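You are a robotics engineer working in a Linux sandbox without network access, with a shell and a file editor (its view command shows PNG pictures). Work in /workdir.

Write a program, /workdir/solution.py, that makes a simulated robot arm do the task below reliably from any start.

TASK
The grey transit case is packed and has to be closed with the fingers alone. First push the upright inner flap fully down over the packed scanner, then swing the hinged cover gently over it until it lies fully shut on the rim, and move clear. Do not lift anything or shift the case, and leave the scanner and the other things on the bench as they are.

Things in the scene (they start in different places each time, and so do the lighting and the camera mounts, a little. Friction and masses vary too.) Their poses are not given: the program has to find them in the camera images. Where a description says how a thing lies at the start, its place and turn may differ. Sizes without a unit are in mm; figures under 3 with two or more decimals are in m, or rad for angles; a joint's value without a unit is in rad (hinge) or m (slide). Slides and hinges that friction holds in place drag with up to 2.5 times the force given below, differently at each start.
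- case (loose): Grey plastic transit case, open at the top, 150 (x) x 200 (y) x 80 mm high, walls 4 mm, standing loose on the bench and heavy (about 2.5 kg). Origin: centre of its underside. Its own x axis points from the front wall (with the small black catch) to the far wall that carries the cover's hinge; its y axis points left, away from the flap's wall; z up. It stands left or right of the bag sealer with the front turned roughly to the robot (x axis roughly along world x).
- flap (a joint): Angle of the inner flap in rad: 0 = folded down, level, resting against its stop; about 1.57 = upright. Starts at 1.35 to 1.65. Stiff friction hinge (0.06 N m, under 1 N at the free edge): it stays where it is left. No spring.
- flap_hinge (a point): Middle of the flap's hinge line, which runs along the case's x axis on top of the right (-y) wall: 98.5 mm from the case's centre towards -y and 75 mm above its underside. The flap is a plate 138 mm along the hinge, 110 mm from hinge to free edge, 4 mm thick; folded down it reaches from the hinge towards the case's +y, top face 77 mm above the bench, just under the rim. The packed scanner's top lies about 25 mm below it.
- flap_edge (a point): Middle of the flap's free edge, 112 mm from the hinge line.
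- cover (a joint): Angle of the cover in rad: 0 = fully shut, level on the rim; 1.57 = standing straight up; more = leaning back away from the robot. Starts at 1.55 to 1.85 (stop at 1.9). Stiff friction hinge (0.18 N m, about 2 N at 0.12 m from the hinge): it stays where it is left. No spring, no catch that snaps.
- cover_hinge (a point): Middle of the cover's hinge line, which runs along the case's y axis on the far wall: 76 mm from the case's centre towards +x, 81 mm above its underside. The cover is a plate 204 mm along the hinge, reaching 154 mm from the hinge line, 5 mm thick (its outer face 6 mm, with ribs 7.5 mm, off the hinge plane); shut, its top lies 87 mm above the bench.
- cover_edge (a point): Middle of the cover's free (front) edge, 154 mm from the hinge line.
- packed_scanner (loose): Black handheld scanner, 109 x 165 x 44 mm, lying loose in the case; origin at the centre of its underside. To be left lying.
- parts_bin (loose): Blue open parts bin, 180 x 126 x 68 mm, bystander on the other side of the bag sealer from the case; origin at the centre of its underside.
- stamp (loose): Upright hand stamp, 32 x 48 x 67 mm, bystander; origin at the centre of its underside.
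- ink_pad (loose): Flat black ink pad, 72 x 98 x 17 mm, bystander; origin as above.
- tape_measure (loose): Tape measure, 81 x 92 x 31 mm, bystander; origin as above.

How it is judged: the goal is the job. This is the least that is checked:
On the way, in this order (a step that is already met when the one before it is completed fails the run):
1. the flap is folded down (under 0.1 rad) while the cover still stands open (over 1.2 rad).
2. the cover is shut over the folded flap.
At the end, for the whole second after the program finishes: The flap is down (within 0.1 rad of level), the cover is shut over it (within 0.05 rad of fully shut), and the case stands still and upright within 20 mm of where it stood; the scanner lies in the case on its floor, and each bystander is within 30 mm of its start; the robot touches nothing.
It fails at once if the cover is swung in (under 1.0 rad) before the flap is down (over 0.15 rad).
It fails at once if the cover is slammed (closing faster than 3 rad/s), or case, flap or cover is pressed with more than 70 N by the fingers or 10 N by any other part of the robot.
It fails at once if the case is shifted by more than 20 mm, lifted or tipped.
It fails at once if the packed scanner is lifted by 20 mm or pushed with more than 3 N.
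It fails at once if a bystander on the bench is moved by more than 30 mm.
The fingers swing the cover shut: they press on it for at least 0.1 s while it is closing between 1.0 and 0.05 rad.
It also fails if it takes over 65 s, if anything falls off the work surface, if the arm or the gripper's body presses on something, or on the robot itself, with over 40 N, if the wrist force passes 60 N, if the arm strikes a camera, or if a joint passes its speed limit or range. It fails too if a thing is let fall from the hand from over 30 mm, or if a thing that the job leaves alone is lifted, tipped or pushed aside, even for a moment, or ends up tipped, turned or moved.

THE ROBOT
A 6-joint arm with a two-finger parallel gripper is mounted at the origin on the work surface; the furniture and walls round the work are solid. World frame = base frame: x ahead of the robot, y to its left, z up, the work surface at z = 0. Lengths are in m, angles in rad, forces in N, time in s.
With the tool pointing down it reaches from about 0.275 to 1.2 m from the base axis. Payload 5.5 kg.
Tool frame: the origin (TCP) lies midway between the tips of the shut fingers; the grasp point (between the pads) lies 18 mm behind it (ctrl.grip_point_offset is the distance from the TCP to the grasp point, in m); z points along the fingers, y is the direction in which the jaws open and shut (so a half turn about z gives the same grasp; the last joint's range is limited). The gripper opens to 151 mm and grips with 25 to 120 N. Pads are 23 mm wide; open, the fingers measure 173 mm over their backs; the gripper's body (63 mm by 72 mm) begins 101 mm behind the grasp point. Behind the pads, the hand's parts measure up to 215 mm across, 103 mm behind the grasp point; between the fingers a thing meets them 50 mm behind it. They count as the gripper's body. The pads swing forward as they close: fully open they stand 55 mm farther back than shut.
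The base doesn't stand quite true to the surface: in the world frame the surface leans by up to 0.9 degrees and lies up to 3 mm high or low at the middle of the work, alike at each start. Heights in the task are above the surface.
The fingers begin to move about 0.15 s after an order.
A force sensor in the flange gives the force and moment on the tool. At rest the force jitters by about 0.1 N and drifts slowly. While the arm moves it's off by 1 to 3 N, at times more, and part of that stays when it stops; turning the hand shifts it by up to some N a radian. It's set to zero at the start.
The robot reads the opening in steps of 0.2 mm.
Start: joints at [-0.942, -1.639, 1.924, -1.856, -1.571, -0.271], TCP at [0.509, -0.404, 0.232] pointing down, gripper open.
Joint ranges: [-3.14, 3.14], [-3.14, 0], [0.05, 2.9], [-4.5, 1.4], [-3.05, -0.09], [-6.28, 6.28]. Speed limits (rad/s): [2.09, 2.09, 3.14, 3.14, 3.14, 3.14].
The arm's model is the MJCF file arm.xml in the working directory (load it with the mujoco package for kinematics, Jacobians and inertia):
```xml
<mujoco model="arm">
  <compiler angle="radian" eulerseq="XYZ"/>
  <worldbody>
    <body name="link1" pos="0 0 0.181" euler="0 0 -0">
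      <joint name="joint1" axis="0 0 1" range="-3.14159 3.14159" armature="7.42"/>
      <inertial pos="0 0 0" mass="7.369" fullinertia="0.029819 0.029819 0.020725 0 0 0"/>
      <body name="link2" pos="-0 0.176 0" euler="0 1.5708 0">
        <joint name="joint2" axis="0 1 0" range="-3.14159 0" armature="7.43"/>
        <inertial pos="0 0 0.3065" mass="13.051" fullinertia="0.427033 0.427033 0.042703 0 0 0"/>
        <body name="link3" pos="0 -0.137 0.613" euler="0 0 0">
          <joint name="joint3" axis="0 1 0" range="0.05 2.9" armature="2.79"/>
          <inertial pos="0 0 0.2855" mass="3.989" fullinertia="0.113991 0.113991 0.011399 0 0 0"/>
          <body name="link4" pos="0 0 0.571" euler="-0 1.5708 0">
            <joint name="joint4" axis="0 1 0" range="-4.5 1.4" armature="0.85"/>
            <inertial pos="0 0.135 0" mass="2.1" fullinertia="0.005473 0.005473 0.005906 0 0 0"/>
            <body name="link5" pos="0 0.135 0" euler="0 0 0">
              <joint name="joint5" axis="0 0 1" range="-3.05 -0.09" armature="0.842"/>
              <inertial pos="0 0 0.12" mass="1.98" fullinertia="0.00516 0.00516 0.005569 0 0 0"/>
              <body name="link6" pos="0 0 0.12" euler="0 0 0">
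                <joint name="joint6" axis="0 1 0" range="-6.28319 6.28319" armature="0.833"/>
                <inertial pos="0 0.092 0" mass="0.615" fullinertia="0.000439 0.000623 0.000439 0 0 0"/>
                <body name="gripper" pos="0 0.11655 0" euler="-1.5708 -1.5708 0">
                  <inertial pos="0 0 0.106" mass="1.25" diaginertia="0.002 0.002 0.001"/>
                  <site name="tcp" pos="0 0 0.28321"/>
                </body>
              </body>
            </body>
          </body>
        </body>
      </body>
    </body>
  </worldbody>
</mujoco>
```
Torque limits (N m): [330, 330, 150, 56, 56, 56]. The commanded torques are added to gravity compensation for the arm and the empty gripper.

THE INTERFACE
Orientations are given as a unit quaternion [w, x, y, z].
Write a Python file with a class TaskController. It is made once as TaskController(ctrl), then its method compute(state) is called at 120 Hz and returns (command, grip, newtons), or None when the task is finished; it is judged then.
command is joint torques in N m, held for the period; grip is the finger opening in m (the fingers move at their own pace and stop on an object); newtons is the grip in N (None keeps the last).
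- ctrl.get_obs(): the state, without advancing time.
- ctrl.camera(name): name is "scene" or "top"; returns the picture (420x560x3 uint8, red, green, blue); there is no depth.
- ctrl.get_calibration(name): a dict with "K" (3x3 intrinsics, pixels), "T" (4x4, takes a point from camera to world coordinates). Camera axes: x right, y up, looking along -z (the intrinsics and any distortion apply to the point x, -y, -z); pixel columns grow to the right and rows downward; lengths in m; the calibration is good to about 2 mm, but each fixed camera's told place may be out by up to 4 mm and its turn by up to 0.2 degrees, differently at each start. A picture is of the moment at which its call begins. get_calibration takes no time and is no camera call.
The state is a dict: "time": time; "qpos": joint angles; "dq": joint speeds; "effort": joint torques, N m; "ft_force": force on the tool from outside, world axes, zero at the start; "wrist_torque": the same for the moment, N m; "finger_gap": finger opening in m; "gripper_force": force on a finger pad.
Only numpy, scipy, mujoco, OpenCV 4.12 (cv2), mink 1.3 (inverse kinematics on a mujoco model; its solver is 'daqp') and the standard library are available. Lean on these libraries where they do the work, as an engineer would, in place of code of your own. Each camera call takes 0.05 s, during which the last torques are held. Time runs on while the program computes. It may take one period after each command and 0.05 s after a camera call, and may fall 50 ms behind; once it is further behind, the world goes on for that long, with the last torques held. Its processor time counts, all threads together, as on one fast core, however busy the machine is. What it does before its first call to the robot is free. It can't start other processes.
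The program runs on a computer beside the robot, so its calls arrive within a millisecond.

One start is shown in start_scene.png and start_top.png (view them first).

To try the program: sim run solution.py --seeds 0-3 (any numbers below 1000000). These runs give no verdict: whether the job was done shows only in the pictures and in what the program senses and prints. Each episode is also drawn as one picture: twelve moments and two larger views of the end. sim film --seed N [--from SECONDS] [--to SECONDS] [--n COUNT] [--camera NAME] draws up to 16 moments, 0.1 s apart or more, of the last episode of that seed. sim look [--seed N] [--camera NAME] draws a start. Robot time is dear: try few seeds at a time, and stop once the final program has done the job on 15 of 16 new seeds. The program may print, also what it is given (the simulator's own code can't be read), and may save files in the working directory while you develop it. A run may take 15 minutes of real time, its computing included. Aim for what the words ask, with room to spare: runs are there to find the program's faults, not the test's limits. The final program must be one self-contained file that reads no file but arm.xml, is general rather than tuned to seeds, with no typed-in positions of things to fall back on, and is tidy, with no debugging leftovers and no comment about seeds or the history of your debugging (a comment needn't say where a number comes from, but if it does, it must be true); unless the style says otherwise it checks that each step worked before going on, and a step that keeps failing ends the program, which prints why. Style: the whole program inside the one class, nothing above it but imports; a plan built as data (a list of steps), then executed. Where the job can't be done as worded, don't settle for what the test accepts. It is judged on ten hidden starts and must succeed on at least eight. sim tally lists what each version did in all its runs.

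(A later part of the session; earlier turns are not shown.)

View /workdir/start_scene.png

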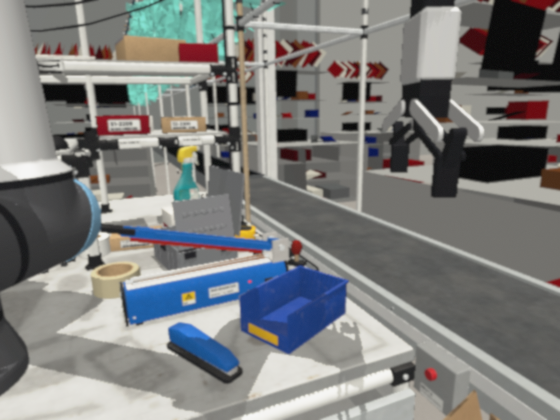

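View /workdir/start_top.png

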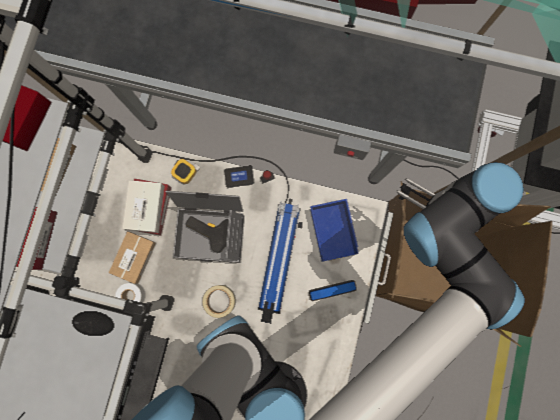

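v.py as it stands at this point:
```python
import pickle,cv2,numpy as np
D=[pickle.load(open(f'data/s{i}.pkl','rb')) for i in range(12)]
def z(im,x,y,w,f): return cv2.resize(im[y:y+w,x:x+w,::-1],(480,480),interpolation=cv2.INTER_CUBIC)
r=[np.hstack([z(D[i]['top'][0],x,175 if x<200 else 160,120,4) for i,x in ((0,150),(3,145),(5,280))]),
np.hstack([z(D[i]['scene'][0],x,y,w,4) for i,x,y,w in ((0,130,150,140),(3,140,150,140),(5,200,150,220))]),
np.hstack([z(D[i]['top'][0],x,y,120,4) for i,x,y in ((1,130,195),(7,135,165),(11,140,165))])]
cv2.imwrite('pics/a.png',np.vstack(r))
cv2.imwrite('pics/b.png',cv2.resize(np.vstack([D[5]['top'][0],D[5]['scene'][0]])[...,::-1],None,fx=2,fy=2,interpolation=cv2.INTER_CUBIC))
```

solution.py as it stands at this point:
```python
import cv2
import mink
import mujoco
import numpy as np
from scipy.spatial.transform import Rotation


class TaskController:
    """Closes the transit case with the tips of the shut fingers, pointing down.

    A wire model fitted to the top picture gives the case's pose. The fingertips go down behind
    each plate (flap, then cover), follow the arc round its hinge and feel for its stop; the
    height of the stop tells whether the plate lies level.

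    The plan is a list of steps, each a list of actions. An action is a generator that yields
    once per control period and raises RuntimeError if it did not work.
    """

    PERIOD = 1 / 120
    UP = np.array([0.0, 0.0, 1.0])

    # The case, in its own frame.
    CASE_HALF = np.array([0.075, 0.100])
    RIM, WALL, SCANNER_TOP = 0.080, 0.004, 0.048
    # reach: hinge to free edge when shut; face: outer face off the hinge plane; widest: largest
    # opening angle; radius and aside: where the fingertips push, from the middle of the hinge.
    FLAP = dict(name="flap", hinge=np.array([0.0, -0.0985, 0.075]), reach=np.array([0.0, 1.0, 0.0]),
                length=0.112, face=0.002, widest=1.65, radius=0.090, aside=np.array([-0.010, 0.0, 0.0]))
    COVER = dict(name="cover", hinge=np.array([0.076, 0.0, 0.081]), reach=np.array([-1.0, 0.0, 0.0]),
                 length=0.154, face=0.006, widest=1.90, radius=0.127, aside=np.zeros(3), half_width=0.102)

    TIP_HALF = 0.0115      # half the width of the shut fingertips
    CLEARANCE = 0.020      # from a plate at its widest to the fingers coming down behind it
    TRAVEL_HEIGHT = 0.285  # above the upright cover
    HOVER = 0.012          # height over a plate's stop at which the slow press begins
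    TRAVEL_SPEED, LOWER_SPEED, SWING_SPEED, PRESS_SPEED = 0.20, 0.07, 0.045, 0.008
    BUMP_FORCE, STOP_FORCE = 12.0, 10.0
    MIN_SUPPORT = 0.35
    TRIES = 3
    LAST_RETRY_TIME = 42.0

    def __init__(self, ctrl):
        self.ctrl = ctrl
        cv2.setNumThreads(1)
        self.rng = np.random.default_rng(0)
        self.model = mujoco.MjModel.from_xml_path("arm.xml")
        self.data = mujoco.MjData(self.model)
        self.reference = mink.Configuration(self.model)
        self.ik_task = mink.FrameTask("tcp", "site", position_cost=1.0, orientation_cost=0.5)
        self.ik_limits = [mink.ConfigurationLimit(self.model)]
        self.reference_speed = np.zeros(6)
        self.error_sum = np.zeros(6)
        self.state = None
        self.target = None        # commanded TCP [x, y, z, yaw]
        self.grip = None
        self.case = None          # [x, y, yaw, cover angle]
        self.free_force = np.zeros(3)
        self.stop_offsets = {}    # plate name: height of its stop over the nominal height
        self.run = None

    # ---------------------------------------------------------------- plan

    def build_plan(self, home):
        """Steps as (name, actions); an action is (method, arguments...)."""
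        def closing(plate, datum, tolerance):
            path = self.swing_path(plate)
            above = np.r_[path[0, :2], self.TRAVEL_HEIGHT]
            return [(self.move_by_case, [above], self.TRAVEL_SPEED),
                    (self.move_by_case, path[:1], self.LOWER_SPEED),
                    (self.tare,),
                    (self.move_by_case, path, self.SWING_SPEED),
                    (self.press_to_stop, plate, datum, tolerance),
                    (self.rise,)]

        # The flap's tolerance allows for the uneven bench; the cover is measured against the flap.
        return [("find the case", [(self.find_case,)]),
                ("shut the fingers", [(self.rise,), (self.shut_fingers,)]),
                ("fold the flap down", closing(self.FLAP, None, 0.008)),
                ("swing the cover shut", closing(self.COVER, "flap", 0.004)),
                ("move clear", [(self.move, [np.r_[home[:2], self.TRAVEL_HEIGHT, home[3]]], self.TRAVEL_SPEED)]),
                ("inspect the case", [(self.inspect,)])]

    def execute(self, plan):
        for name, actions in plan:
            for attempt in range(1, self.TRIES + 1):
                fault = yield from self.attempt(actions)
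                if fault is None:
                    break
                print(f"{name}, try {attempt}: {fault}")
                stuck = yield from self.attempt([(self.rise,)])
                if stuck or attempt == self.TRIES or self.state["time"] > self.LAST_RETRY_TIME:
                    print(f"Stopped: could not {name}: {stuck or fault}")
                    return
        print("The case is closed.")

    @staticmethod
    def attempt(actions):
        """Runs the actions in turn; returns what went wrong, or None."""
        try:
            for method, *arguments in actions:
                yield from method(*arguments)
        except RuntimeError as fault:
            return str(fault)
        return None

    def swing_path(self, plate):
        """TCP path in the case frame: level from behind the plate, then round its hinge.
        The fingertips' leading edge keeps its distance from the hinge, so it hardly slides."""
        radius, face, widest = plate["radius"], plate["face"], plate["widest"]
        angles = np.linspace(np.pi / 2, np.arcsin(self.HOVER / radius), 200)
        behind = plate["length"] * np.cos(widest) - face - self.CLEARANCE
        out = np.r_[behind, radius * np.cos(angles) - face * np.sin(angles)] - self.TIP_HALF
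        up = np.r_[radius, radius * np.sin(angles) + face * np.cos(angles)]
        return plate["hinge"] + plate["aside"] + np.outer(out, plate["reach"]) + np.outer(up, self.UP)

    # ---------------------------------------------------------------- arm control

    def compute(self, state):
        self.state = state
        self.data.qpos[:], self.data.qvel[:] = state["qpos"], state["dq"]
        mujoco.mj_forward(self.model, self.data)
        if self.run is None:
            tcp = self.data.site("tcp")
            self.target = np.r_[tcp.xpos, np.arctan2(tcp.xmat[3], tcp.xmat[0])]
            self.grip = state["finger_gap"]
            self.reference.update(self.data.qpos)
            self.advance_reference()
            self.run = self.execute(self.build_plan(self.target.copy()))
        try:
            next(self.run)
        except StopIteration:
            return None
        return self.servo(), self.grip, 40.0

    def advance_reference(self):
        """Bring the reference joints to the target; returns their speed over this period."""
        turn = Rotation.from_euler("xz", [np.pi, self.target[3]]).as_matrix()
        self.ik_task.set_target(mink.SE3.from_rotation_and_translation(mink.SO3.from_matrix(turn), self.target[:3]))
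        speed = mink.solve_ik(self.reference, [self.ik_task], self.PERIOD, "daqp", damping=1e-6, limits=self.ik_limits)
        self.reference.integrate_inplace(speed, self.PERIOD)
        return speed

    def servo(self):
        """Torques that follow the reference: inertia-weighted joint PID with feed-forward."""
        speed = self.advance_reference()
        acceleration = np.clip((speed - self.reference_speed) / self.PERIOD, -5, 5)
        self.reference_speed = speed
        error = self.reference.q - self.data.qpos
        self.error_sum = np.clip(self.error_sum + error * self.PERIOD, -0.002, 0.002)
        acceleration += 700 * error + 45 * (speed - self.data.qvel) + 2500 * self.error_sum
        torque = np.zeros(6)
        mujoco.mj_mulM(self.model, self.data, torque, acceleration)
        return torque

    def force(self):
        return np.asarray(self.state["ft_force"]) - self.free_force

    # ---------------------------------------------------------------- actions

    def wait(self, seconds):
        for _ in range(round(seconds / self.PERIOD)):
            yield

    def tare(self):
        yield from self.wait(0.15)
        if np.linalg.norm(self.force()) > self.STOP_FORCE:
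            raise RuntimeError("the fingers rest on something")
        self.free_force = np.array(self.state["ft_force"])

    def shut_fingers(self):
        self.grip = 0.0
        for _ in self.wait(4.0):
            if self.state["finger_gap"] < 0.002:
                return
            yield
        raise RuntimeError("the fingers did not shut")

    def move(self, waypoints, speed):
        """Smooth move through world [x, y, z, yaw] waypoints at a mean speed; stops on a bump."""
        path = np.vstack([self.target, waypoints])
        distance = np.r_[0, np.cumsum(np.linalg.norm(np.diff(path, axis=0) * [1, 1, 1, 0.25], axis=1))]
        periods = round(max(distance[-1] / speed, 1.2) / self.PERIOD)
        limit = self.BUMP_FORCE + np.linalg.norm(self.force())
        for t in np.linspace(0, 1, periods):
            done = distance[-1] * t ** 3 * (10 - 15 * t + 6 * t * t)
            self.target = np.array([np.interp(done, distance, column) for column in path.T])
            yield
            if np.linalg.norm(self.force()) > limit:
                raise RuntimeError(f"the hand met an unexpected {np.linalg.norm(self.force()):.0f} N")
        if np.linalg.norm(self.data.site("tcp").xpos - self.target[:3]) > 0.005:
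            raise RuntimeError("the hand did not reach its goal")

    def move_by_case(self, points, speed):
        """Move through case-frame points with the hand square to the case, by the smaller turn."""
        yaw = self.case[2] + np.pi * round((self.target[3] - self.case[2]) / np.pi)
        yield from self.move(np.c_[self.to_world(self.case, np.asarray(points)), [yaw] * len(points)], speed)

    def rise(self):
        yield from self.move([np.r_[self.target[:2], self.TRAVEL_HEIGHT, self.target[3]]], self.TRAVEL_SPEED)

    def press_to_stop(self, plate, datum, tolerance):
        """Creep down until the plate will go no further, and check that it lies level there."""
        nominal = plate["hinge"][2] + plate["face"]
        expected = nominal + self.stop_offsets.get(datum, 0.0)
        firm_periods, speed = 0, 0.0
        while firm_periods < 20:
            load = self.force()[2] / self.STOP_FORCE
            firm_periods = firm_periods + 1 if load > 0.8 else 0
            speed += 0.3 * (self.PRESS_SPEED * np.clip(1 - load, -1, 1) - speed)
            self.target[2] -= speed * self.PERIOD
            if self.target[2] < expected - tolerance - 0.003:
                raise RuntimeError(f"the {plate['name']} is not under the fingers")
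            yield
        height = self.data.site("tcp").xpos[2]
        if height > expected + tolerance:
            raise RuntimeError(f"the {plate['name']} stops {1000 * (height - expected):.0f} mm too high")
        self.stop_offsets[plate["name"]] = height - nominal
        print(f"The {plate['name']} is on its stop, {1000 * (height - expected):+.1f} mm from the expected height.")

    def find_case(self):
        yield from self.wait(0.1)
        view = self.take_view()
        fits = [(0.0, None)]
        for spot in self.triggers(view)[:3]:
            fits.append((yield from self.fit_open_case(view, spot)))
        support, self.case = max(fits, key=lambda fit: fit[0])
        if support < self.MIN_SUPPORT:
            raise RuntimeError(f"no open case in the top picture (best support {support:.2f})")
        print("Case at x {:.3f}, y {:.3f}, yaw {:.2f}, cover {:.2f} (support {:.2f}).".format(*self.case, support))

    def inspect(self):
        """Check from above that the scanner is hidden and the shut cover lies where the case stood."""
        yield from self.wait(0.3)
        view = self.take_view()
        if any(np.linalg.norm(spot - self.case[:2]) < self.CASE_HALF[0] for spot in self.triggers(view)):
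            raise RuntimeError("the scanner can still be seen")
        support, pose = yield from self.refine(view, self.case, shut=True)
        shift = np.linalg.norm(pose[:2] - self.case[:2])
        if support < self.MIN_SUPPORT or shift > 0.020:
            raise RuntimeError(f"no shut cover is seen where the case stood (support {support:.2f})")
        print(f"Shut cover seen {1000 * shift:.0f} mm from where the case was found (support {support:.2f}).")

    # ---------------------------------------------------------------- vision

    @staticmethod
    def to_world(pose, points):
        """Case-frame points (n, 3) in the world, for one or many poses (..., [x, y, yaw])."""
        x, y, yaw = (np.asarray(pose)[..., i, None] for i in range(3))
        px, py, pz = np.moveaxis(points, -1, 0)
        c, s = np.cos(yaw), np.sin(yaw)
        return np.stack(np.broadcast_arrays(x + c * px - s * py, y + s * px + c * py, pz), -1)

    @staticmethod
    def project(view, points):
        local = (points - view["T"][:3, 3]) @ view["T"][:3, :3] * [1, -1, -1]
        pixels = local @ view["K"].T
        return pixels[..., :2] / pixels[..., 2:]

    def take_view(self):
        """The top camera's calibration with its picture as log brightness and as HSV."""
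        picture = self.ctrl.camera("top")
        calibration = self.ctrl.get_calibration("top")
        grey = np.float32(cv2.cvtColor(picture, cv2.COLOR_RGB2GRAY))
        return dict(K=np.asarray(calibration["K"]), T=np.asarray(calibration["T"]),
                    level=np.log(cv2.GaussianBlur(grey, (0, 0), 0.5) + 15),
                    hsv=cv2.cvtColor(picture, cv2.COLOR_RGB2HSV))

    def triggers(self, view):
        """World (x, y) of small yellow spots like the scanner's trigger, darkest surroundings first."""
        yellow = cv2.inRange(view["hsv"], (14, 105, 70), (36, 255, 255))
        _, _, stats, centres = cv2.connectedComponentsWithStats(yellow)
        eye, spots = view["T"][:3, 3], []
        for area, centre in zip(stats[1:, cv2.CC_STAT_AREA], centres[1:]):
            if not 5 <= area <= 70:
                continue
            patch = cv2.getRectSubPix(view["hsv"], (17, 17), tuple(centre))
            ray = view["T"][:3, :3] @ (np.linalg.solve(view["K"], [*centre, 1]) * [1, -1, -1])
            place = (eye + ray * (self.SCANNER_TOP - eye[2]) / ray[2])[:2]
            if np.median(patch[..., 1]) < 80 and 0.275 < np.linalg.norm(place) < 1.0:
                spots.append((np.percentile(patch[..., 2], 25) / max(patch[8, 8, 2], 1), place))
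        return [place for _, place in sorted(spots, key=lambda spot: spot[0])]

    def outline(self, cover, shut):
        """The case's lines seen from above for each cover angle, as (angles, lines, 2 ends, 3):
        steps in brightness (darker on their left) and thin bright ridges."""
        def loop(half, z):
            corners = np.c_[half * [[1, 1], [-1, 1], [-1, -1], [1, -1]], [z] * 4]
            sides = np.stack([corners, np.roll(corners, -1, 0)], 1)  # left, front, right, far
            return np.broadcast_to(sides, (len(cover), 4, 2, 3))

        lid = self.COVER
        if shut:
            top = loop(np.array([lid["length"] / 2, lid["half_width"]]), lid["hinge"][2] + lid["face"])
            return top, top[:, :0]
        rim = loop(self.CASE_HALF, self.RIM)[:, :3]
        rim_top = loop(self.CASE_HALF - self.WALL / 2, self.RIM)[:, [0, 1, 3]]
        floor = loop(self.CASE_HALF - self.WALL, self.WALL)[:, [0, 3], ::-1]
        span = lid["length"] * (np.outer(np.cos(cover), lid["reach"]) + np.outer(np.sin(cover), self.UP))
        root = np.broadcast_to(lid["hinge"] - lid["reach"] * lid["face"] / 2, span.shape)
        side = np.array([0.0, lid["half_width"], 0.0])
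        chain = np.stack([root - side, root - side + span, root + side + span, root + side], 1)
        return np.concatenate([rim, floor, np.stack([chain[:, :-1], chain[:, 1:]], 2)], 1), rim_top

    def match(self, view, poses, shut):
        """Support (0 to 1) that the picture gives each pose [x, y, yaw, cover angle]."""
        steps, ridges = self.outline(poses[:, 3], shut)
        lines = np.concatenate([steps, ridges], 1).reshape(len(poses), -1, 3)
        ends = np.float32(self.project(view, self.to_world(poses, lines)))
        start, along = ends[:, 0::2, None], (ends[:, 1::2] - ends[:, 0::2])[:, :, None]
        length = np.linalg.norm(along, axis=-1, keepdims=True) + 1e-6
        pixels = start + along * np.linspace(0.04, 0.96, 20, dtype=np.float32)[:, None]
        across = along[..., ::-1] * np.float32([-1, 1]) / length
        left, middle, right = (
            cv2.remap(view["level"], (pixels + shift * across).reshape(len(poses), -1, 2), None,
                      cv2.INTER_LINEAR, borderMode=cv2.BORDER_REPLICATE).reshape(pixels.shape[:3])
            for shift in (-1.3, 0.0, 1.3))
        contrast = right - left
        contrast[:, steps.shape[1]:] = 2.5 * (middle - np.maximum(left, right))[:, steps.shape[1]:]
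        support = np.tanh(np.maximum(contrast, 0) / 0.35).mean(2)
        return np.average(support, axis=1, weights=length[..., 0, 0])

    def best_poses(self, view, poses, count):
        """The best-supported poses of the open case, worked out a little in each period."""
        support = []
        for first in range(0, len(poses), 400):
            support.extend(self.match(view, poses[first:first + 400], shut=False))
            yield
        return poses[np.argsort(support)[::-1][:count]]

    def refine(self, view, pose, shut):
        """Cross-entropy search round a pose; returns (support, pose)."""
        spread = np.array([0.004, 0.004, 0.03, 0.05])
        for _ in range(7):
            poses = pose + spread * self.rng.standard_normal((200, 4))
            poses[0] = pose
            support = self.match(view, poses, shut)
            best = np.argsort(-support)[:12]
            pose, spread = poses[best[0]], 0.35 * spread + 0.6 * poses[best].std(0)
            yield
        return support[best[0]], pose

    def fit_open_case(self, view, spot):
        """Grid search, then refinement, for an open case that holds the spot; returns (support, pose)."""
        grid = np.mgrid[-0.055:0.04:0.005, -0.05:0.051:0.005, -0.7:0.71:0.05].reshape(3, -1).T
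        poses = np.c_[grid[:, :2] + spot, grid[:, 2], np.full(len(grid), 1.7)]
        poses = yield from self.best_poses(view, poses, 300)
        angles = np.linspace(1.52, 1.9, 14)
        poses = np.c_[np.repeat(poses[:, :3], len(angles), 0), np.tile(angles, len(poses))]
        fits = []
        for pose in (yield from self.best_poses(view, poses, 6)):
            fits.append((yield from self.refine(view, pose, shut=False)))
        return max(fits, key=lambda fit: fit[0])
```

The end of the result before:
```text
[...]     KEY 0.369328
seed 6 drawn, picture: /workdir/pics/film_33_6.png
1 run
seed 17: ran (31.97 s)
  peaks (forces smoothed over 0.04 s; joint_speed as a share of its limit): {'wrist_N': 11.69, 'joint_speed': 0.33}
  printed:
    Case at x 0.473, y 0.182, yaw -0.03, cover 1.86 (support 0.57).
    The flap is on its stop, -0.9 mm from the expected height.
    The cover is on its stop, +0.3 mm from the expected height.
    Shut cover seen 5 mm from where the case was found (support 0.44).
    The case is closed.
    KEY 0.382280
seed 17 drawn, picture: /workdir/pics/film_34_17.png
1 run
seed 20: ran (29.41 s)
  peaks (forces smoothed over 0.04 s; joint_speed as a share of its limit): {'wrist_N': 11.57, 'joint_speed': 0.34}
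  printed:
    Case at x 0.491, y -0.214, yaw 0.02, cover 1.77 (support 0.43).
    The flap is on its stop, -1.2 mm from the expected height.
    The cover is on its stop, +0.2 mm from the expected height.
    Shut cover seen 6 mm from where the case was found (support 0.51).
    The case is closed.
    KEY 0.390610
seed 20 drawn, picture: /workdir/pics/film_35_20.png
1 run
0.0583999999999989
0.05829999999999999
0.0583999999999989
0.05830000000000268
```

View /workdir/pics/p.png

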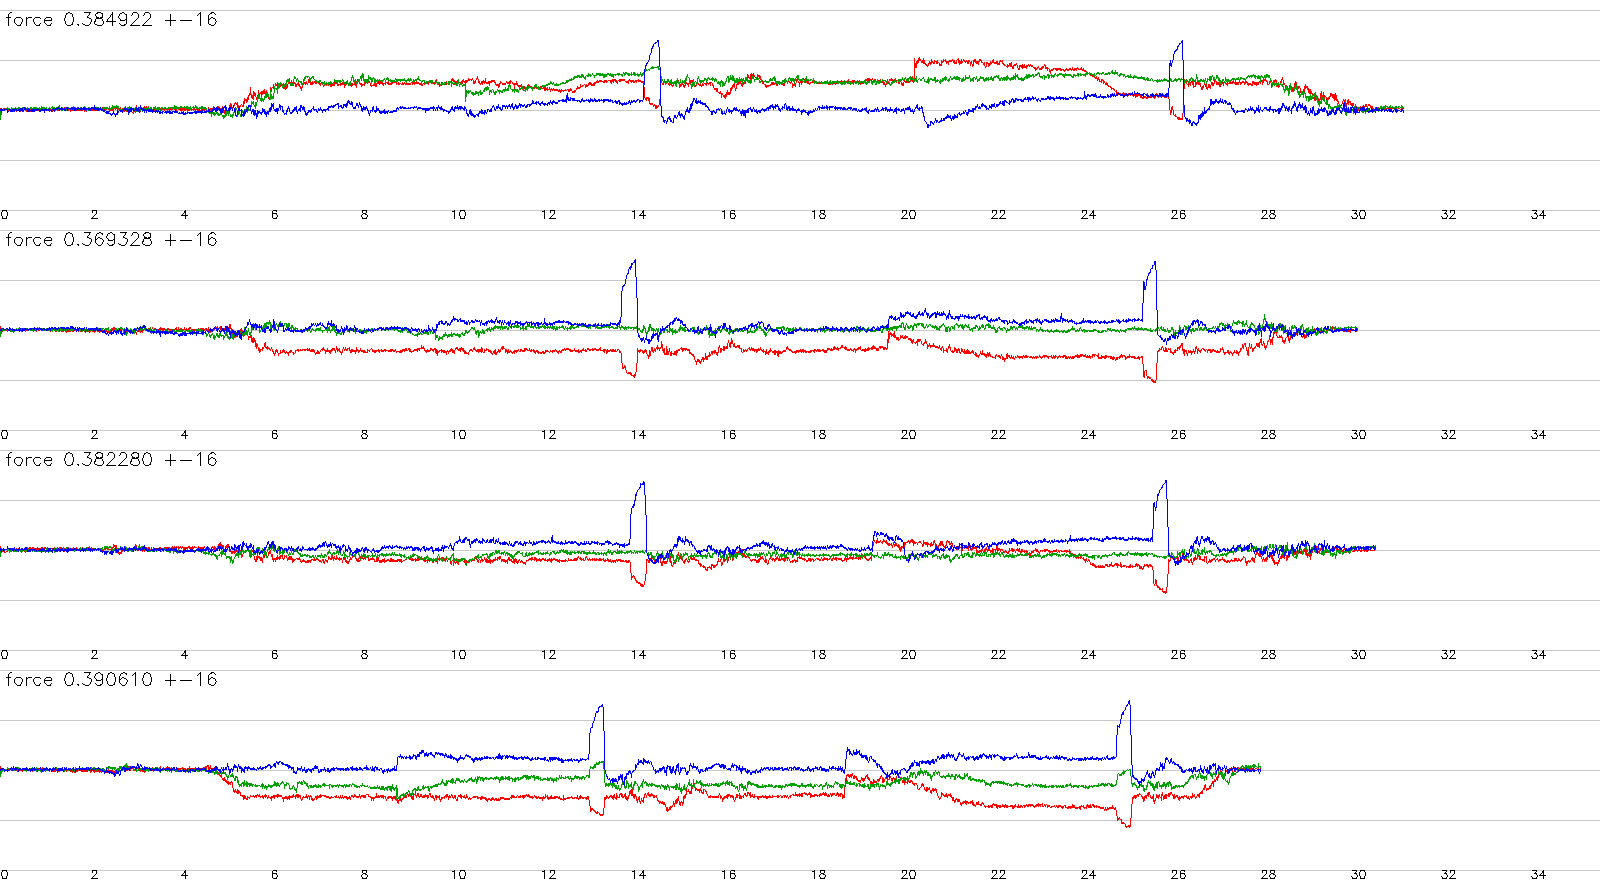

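```bash
cd /workdir; sim film --seed 20 --from 8 --to 25 --n 16 --camera scene; cat > cmp.py <<'E'
import pickle,cv2,numpy as np
from solution import TaskController as T
R=[]
for s,k in ((1,'0.384922'),(6,'0.369328'),(17,'0.382280'),(20,'0.390610')):
    a=pickle.load(open(f'data/s{s}.pkl','rb')); b=pickle.load(open(f'data/l_{k}.pkl','rb')); r=[]
    for n,w in (('top',55),('scene',85)):
        u,v=T.project(a[n][1],np.r_[b['case'][:2],.07]).astype(int)
        for d in (a,b): r.append(cv2.resize(d[n][0][v-w:v+w,u-w:u+w,::-1],(440,440),interpolation=cv2.INTER_CUBIC))
    R.append(np.hstack(r))
cv2.imwrite('pics/a.png',np.vstack(R))
E
python3 cmp.py; ls -t pics | head -3
```

View /workdir/pics/a.png

```text
picture: /workdir/pics/part_0_20.png
a.png
part_0_20.png
p.png
```

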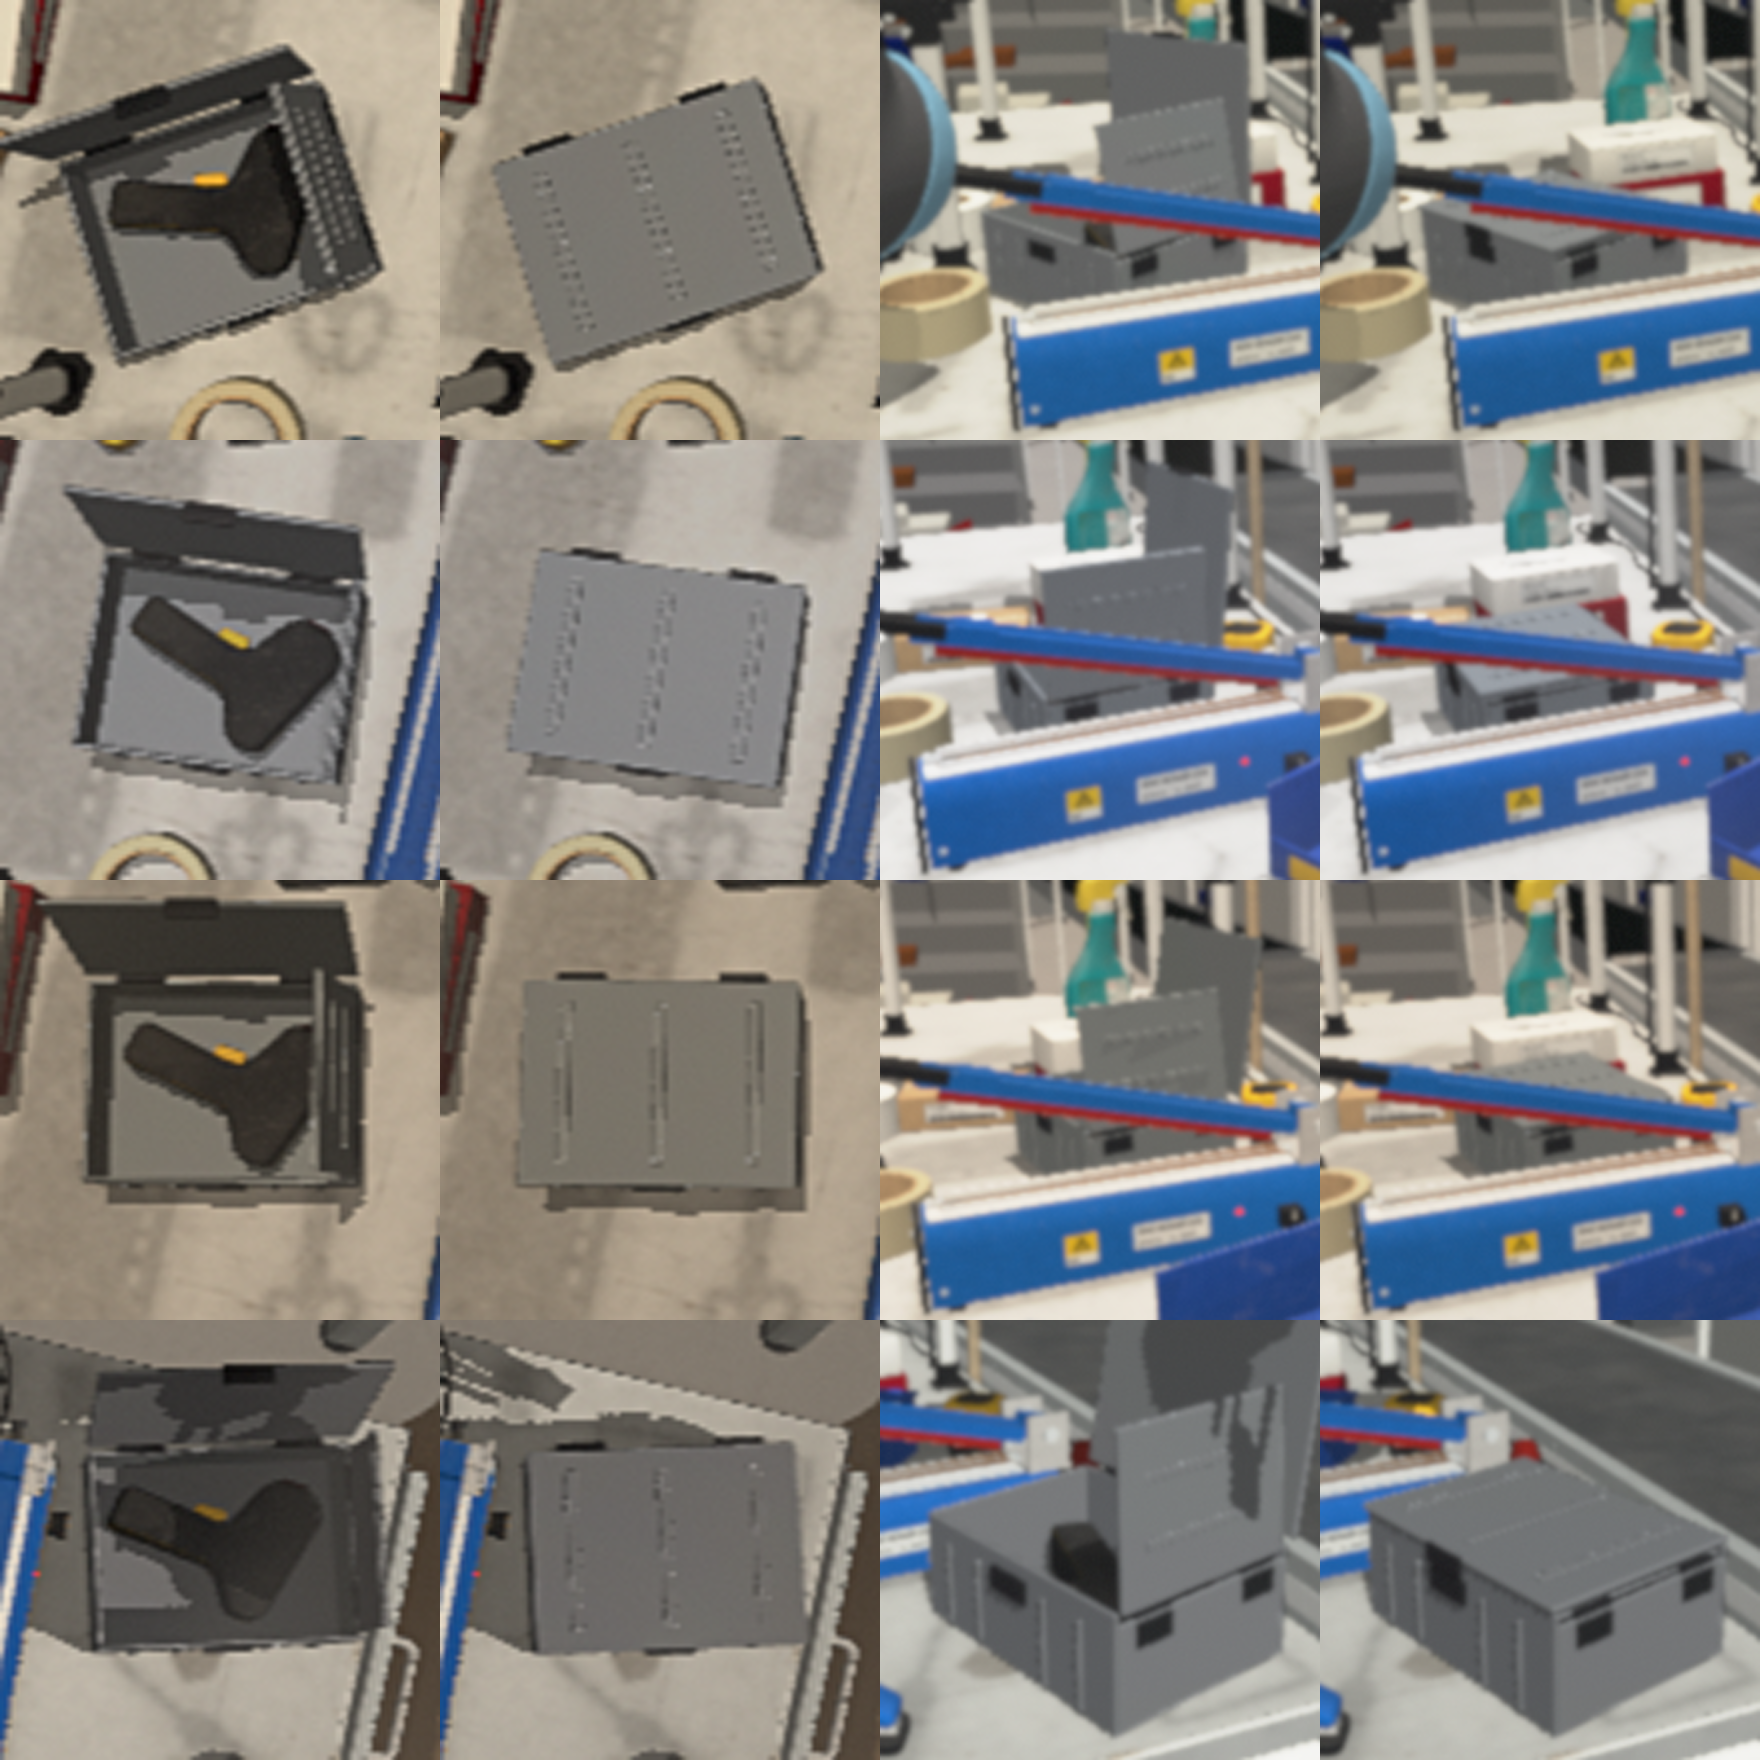

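View /workdir/pics/part_0_20.png

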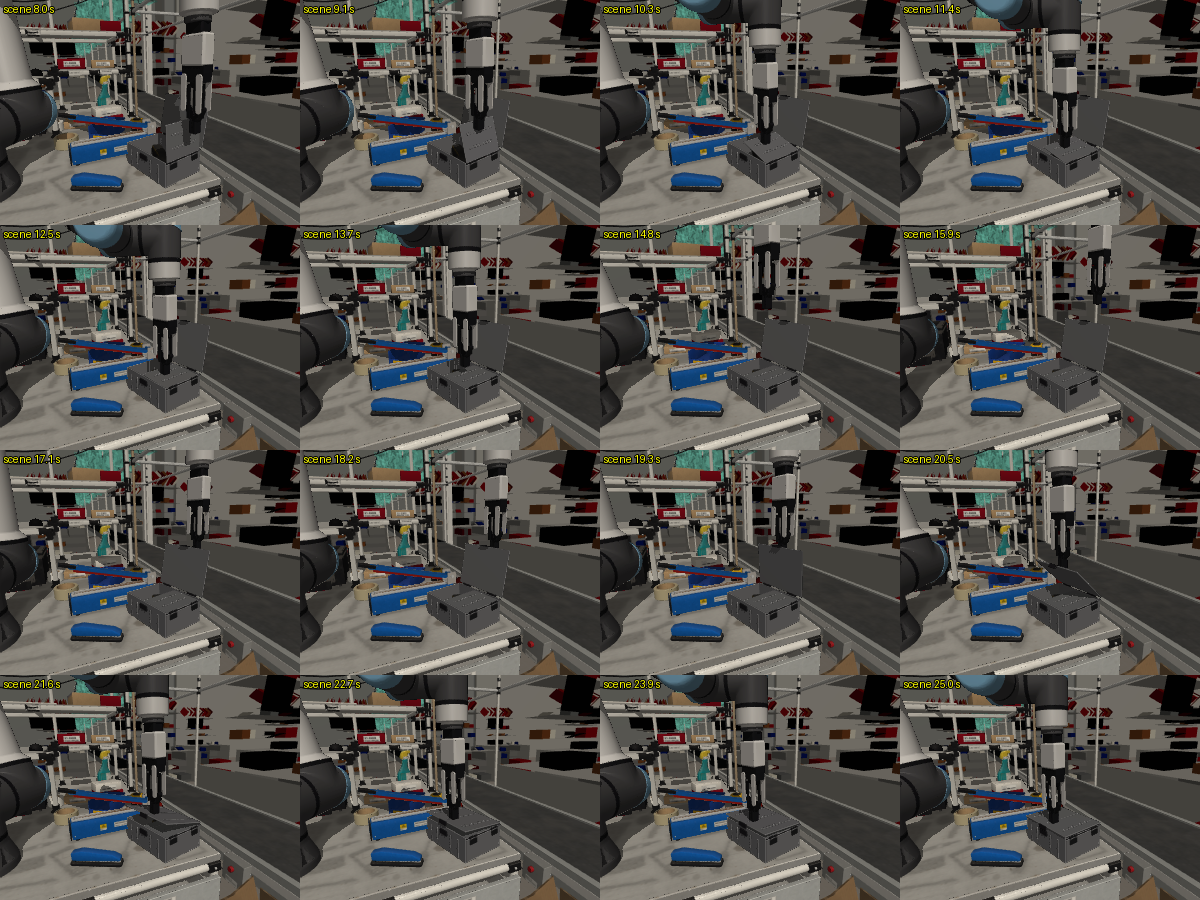

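```bash
cd /workdir; python3 - <<'E'
s=open('solution.py').read()
def rep(a,b):
    global s
    assert s.count(a)>=1,a
    s=s.replace(a,b)
rep('''    TRAVEL_SPEED, LOWER_SPEED, SWING_SPEED, PRESS_SPEED = 0.20, 0.07, 0.045, 0.008
    BUMP_FORCE, STOP_FORCE = 12.0, 10.0
    MIN_SUPPORT = 0.35
''','''    # Kinds of move as (mean speed, force that stops it). Travel turns the hand, which shifts the sensor's zero.
    TRAVEL, LOWER, SWING = (0.20, 20.0), (0.07, 8.0), (0.045, 12.0)
    PRESS_SPEED, STOP_FORCE = 0.008, 10.0
    MIN_SUPPORT = 0.35     # least agreement between the picture and the wire model
''')
for k in ('TRAVEL','LOWER','SWING'): rep(f'self.{k}_SPEED',f'self.{k}')
rep('''                    (self.move_by_case, path[:1], self.LOWER),
                    (self.tare,),
''','''                    (self.tare,),
                    (self.move_by_case, path[:1], self.LOWER),
''')
rep('''        yield from self.wait(0.15)
        if np.linalg.norm(self.force()) > self.STOP_FORCE:
            raise RuntimeError("the fingers rest on something")
''','''        yield from self.wait(0.2)
''')
rep('''waypoints, speed):
        """Smooth move through world [x, y, z, yaw] waypoints at a mean speed; stops on a bump."""
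''','''waypoints, kind):
        """Smooth move through world [x, y, z, yaw] waypoints; stops on a bump."""
        speed, bump_force = kind
''')
rep("self.BUMP_FORCE","bump_force"); rep("points, speed):","points, kind):"); rep("len(points)], speed)","len(points)], kind)")
rep("        contrast = right - left\n","        # The shut cover faces the light, and may be lighter than a shadow beside it.\n        contrast = np.abs(right - left) if shut else right - left\n")
open('solution.py','w').write(s)
E
cat > st.py <<'E'
import pickle,cv2,numpy as np
from solution import TaskController as T
def run(g):
    try:
        while 1: next(g)
    except StopIteration as e: return e.value
class C:
    def camera(s,n): return s.im
    def get_calibration(s,n): return s.cal
c=C(); v=T(c); rng=np.random.default_rng(1); bad=0
def f():
    w=v.take_view(); return max([(0,np.zeros(4))]+[run(v.fit_open_case(w,q)) for q in v.triggers(w)[:3]],key=lambda a:a[0])
for i in range(30):
    im,c.cal=pickle.load(open(f'data/s{i}.pkl','rb'))['top']; c.im=im; s0,p0=f(); o=[]
    w=v.take_view(); u=v.project(w,np.r_[v.triggers(w)[0],.048]); P=cv2.getRectSubPix(w['hsv'],(17,17),tuple(u))
    for k in range(4):
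        c.im=np.uint8(np.clip(im*rng.uniform(.7,1.25)*rng.uniform(.93,1.07,3)+rng.uniform(-8,12)+rng.normal(0,2,im.shape),0,255)); s,p=f()
        o.append('%.2f/%2.0f'%(s,1000*np.linalg.norm(p[:2]-p0[:2])))
    print(i,P[8,8],np.median(P[...,1]),(cv2.inRange(P,(14,105,70),(36,255,255))>0).sum(),o)
E
python3 st.py
```

```text
0 [ 21 195 240] 25.0 33 ['0.57/ 1', '0.58/ 0', '0.58/ 1', '0.58/ 1']
1 [ 20 200 242] 36.0 29 ['0.57/ 0', '0.56/ 0', '0.56/ 0', '0.55/ 0']
2 [ 21 195 243] 29.0 27 ['0.61/ 0', '0.61/ 0', '0.60/ 1', '0.62/ 0']
3 [ 21 196 242] 20.0 27 ['0.58/ 0', '0.59/ 0', '0.58/ 0', '0.57/ 0']
4 [ 26 188 236] 26.0 30 ['0.64/ 0', '0.65/ 0', '0.64/ 0', '0.65/ 0']
5 [ 19 202 163] 36.0 23 ['0.54/ 0', '0.55/ 3', '0.54/ 0', '0.54/ 0']
6 [ 24 180 201] 17.0 23 ['0.55/ 0', '0.55/ 0', '0.54/ 0', '0.53/ 0']
7 [ 22 197 221] 26.0 27 ['0.65/ 0', '0.68/ 0', '0.67/ 0', '0.66/ 0']
8 [ 26 192 240] 44.0 24 ['0.61/ 0', '0.60/ 0', '0.60/ 0', '0.60/ 0']
9 [ 23 196 238] 28.0 24 ['0.58/ 0', '0.58/ 0', '0.58/ 0', '0.60/ 0']
10 [ 21 187 245] 33.0 23 ['0.59/ 0', '0.58/ 0', '0.59/ 0', '0.61/ 0']
11 [ 20 201 154] 25.0 24 ['0.57/ 0', '0.55/ 0', '0.55/ 0', '0.52/ 0']
12 [ 21 196 235] 24.0 22 ['0.53/ 0', '0.54/ 0', '0.51/ 0', '0.54/ 0']
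13 [ 20 187 212] 22.0 23 ['0.56/ 0', '0.55/ 0', '0.56/ 1', '0.53/ 0']
14 [ 22 192 254] 27.0 32 ['0.60/ 0', '0.59/ 0', '0.62/ 0', '0.59/ 0']
15 [ 25 173 230] 27.0 24 ['0.56/ 0', '0.58/ 0', '0.58/ 5', '0.56/ 0']
16 [ 23 194 221] 26.0 24 ['0.45/ 0', '0.45/ 0', '0.44/ 0', '0.45/ 0']
17 [ 20 193 210] 47.0 30 ['0.55/ 0', '0.56/ 0', '0.56/ 0', '0.57/ 0']
18 [ 20 199 244] 27.0 28 ['0.53/ 0', '0.52/ 0', '0.53/ 0', '0.55/ 0']
19 [ 20 188 241] 30.0 23 ['0.66/ 0', '0.68/ 0', '0.66/ 0', '0.65/ 0']
20 [ 20 184 125] 21.0 22 ['0.42/ 0', '0.42/ 1', '0.40/ 0', '0.42/ 0']
21 [ 21 184 236] 18.0 25 ['0.50/ 0', '0.48/ 0', '0.50/ 0', '0.51/ 0']
22 [ 25 190 247] 34.0 24 ['0.59/ 3', '0.58/ 0', '0.60/ 0', '0.59/ 0']
23 [ 19 201 183] 39.0 26 ['0.48/ 0', '0.46/ 0', '0.47/ 0', '0.44/ 0']
24 [ 27 187 212] 25.0 27 ['0.62/ 0', '0.62/ 0', '0.61/ 0', '0.61/ 0']
25 [ 19 177 139] 32.0 22 ['0.48/ 1', '0.48/ 0', '0.49/ 0', '0.50/ 1']
26 [ 21 191 244] 18.0 23 ['0.64/ 0', '0.61/ 0', '0.62/ 0', '0.62/ 0']
27 [ 21 199 225] 27.0 25 ['0.49/ 7', '0.49/ 7', '0.48/ 7', '0.50/ 0']
28 [ 21 200 159] 17.0 27 ['0.57/ 0', '0.57/ 0', '0.58/ 0', '0.56/ 0']
29 [ 21 197 246] 33.0 31 ['0.64/ 0', '0.64/ 0', '0.65/ 0', '0.65/ 0']
```

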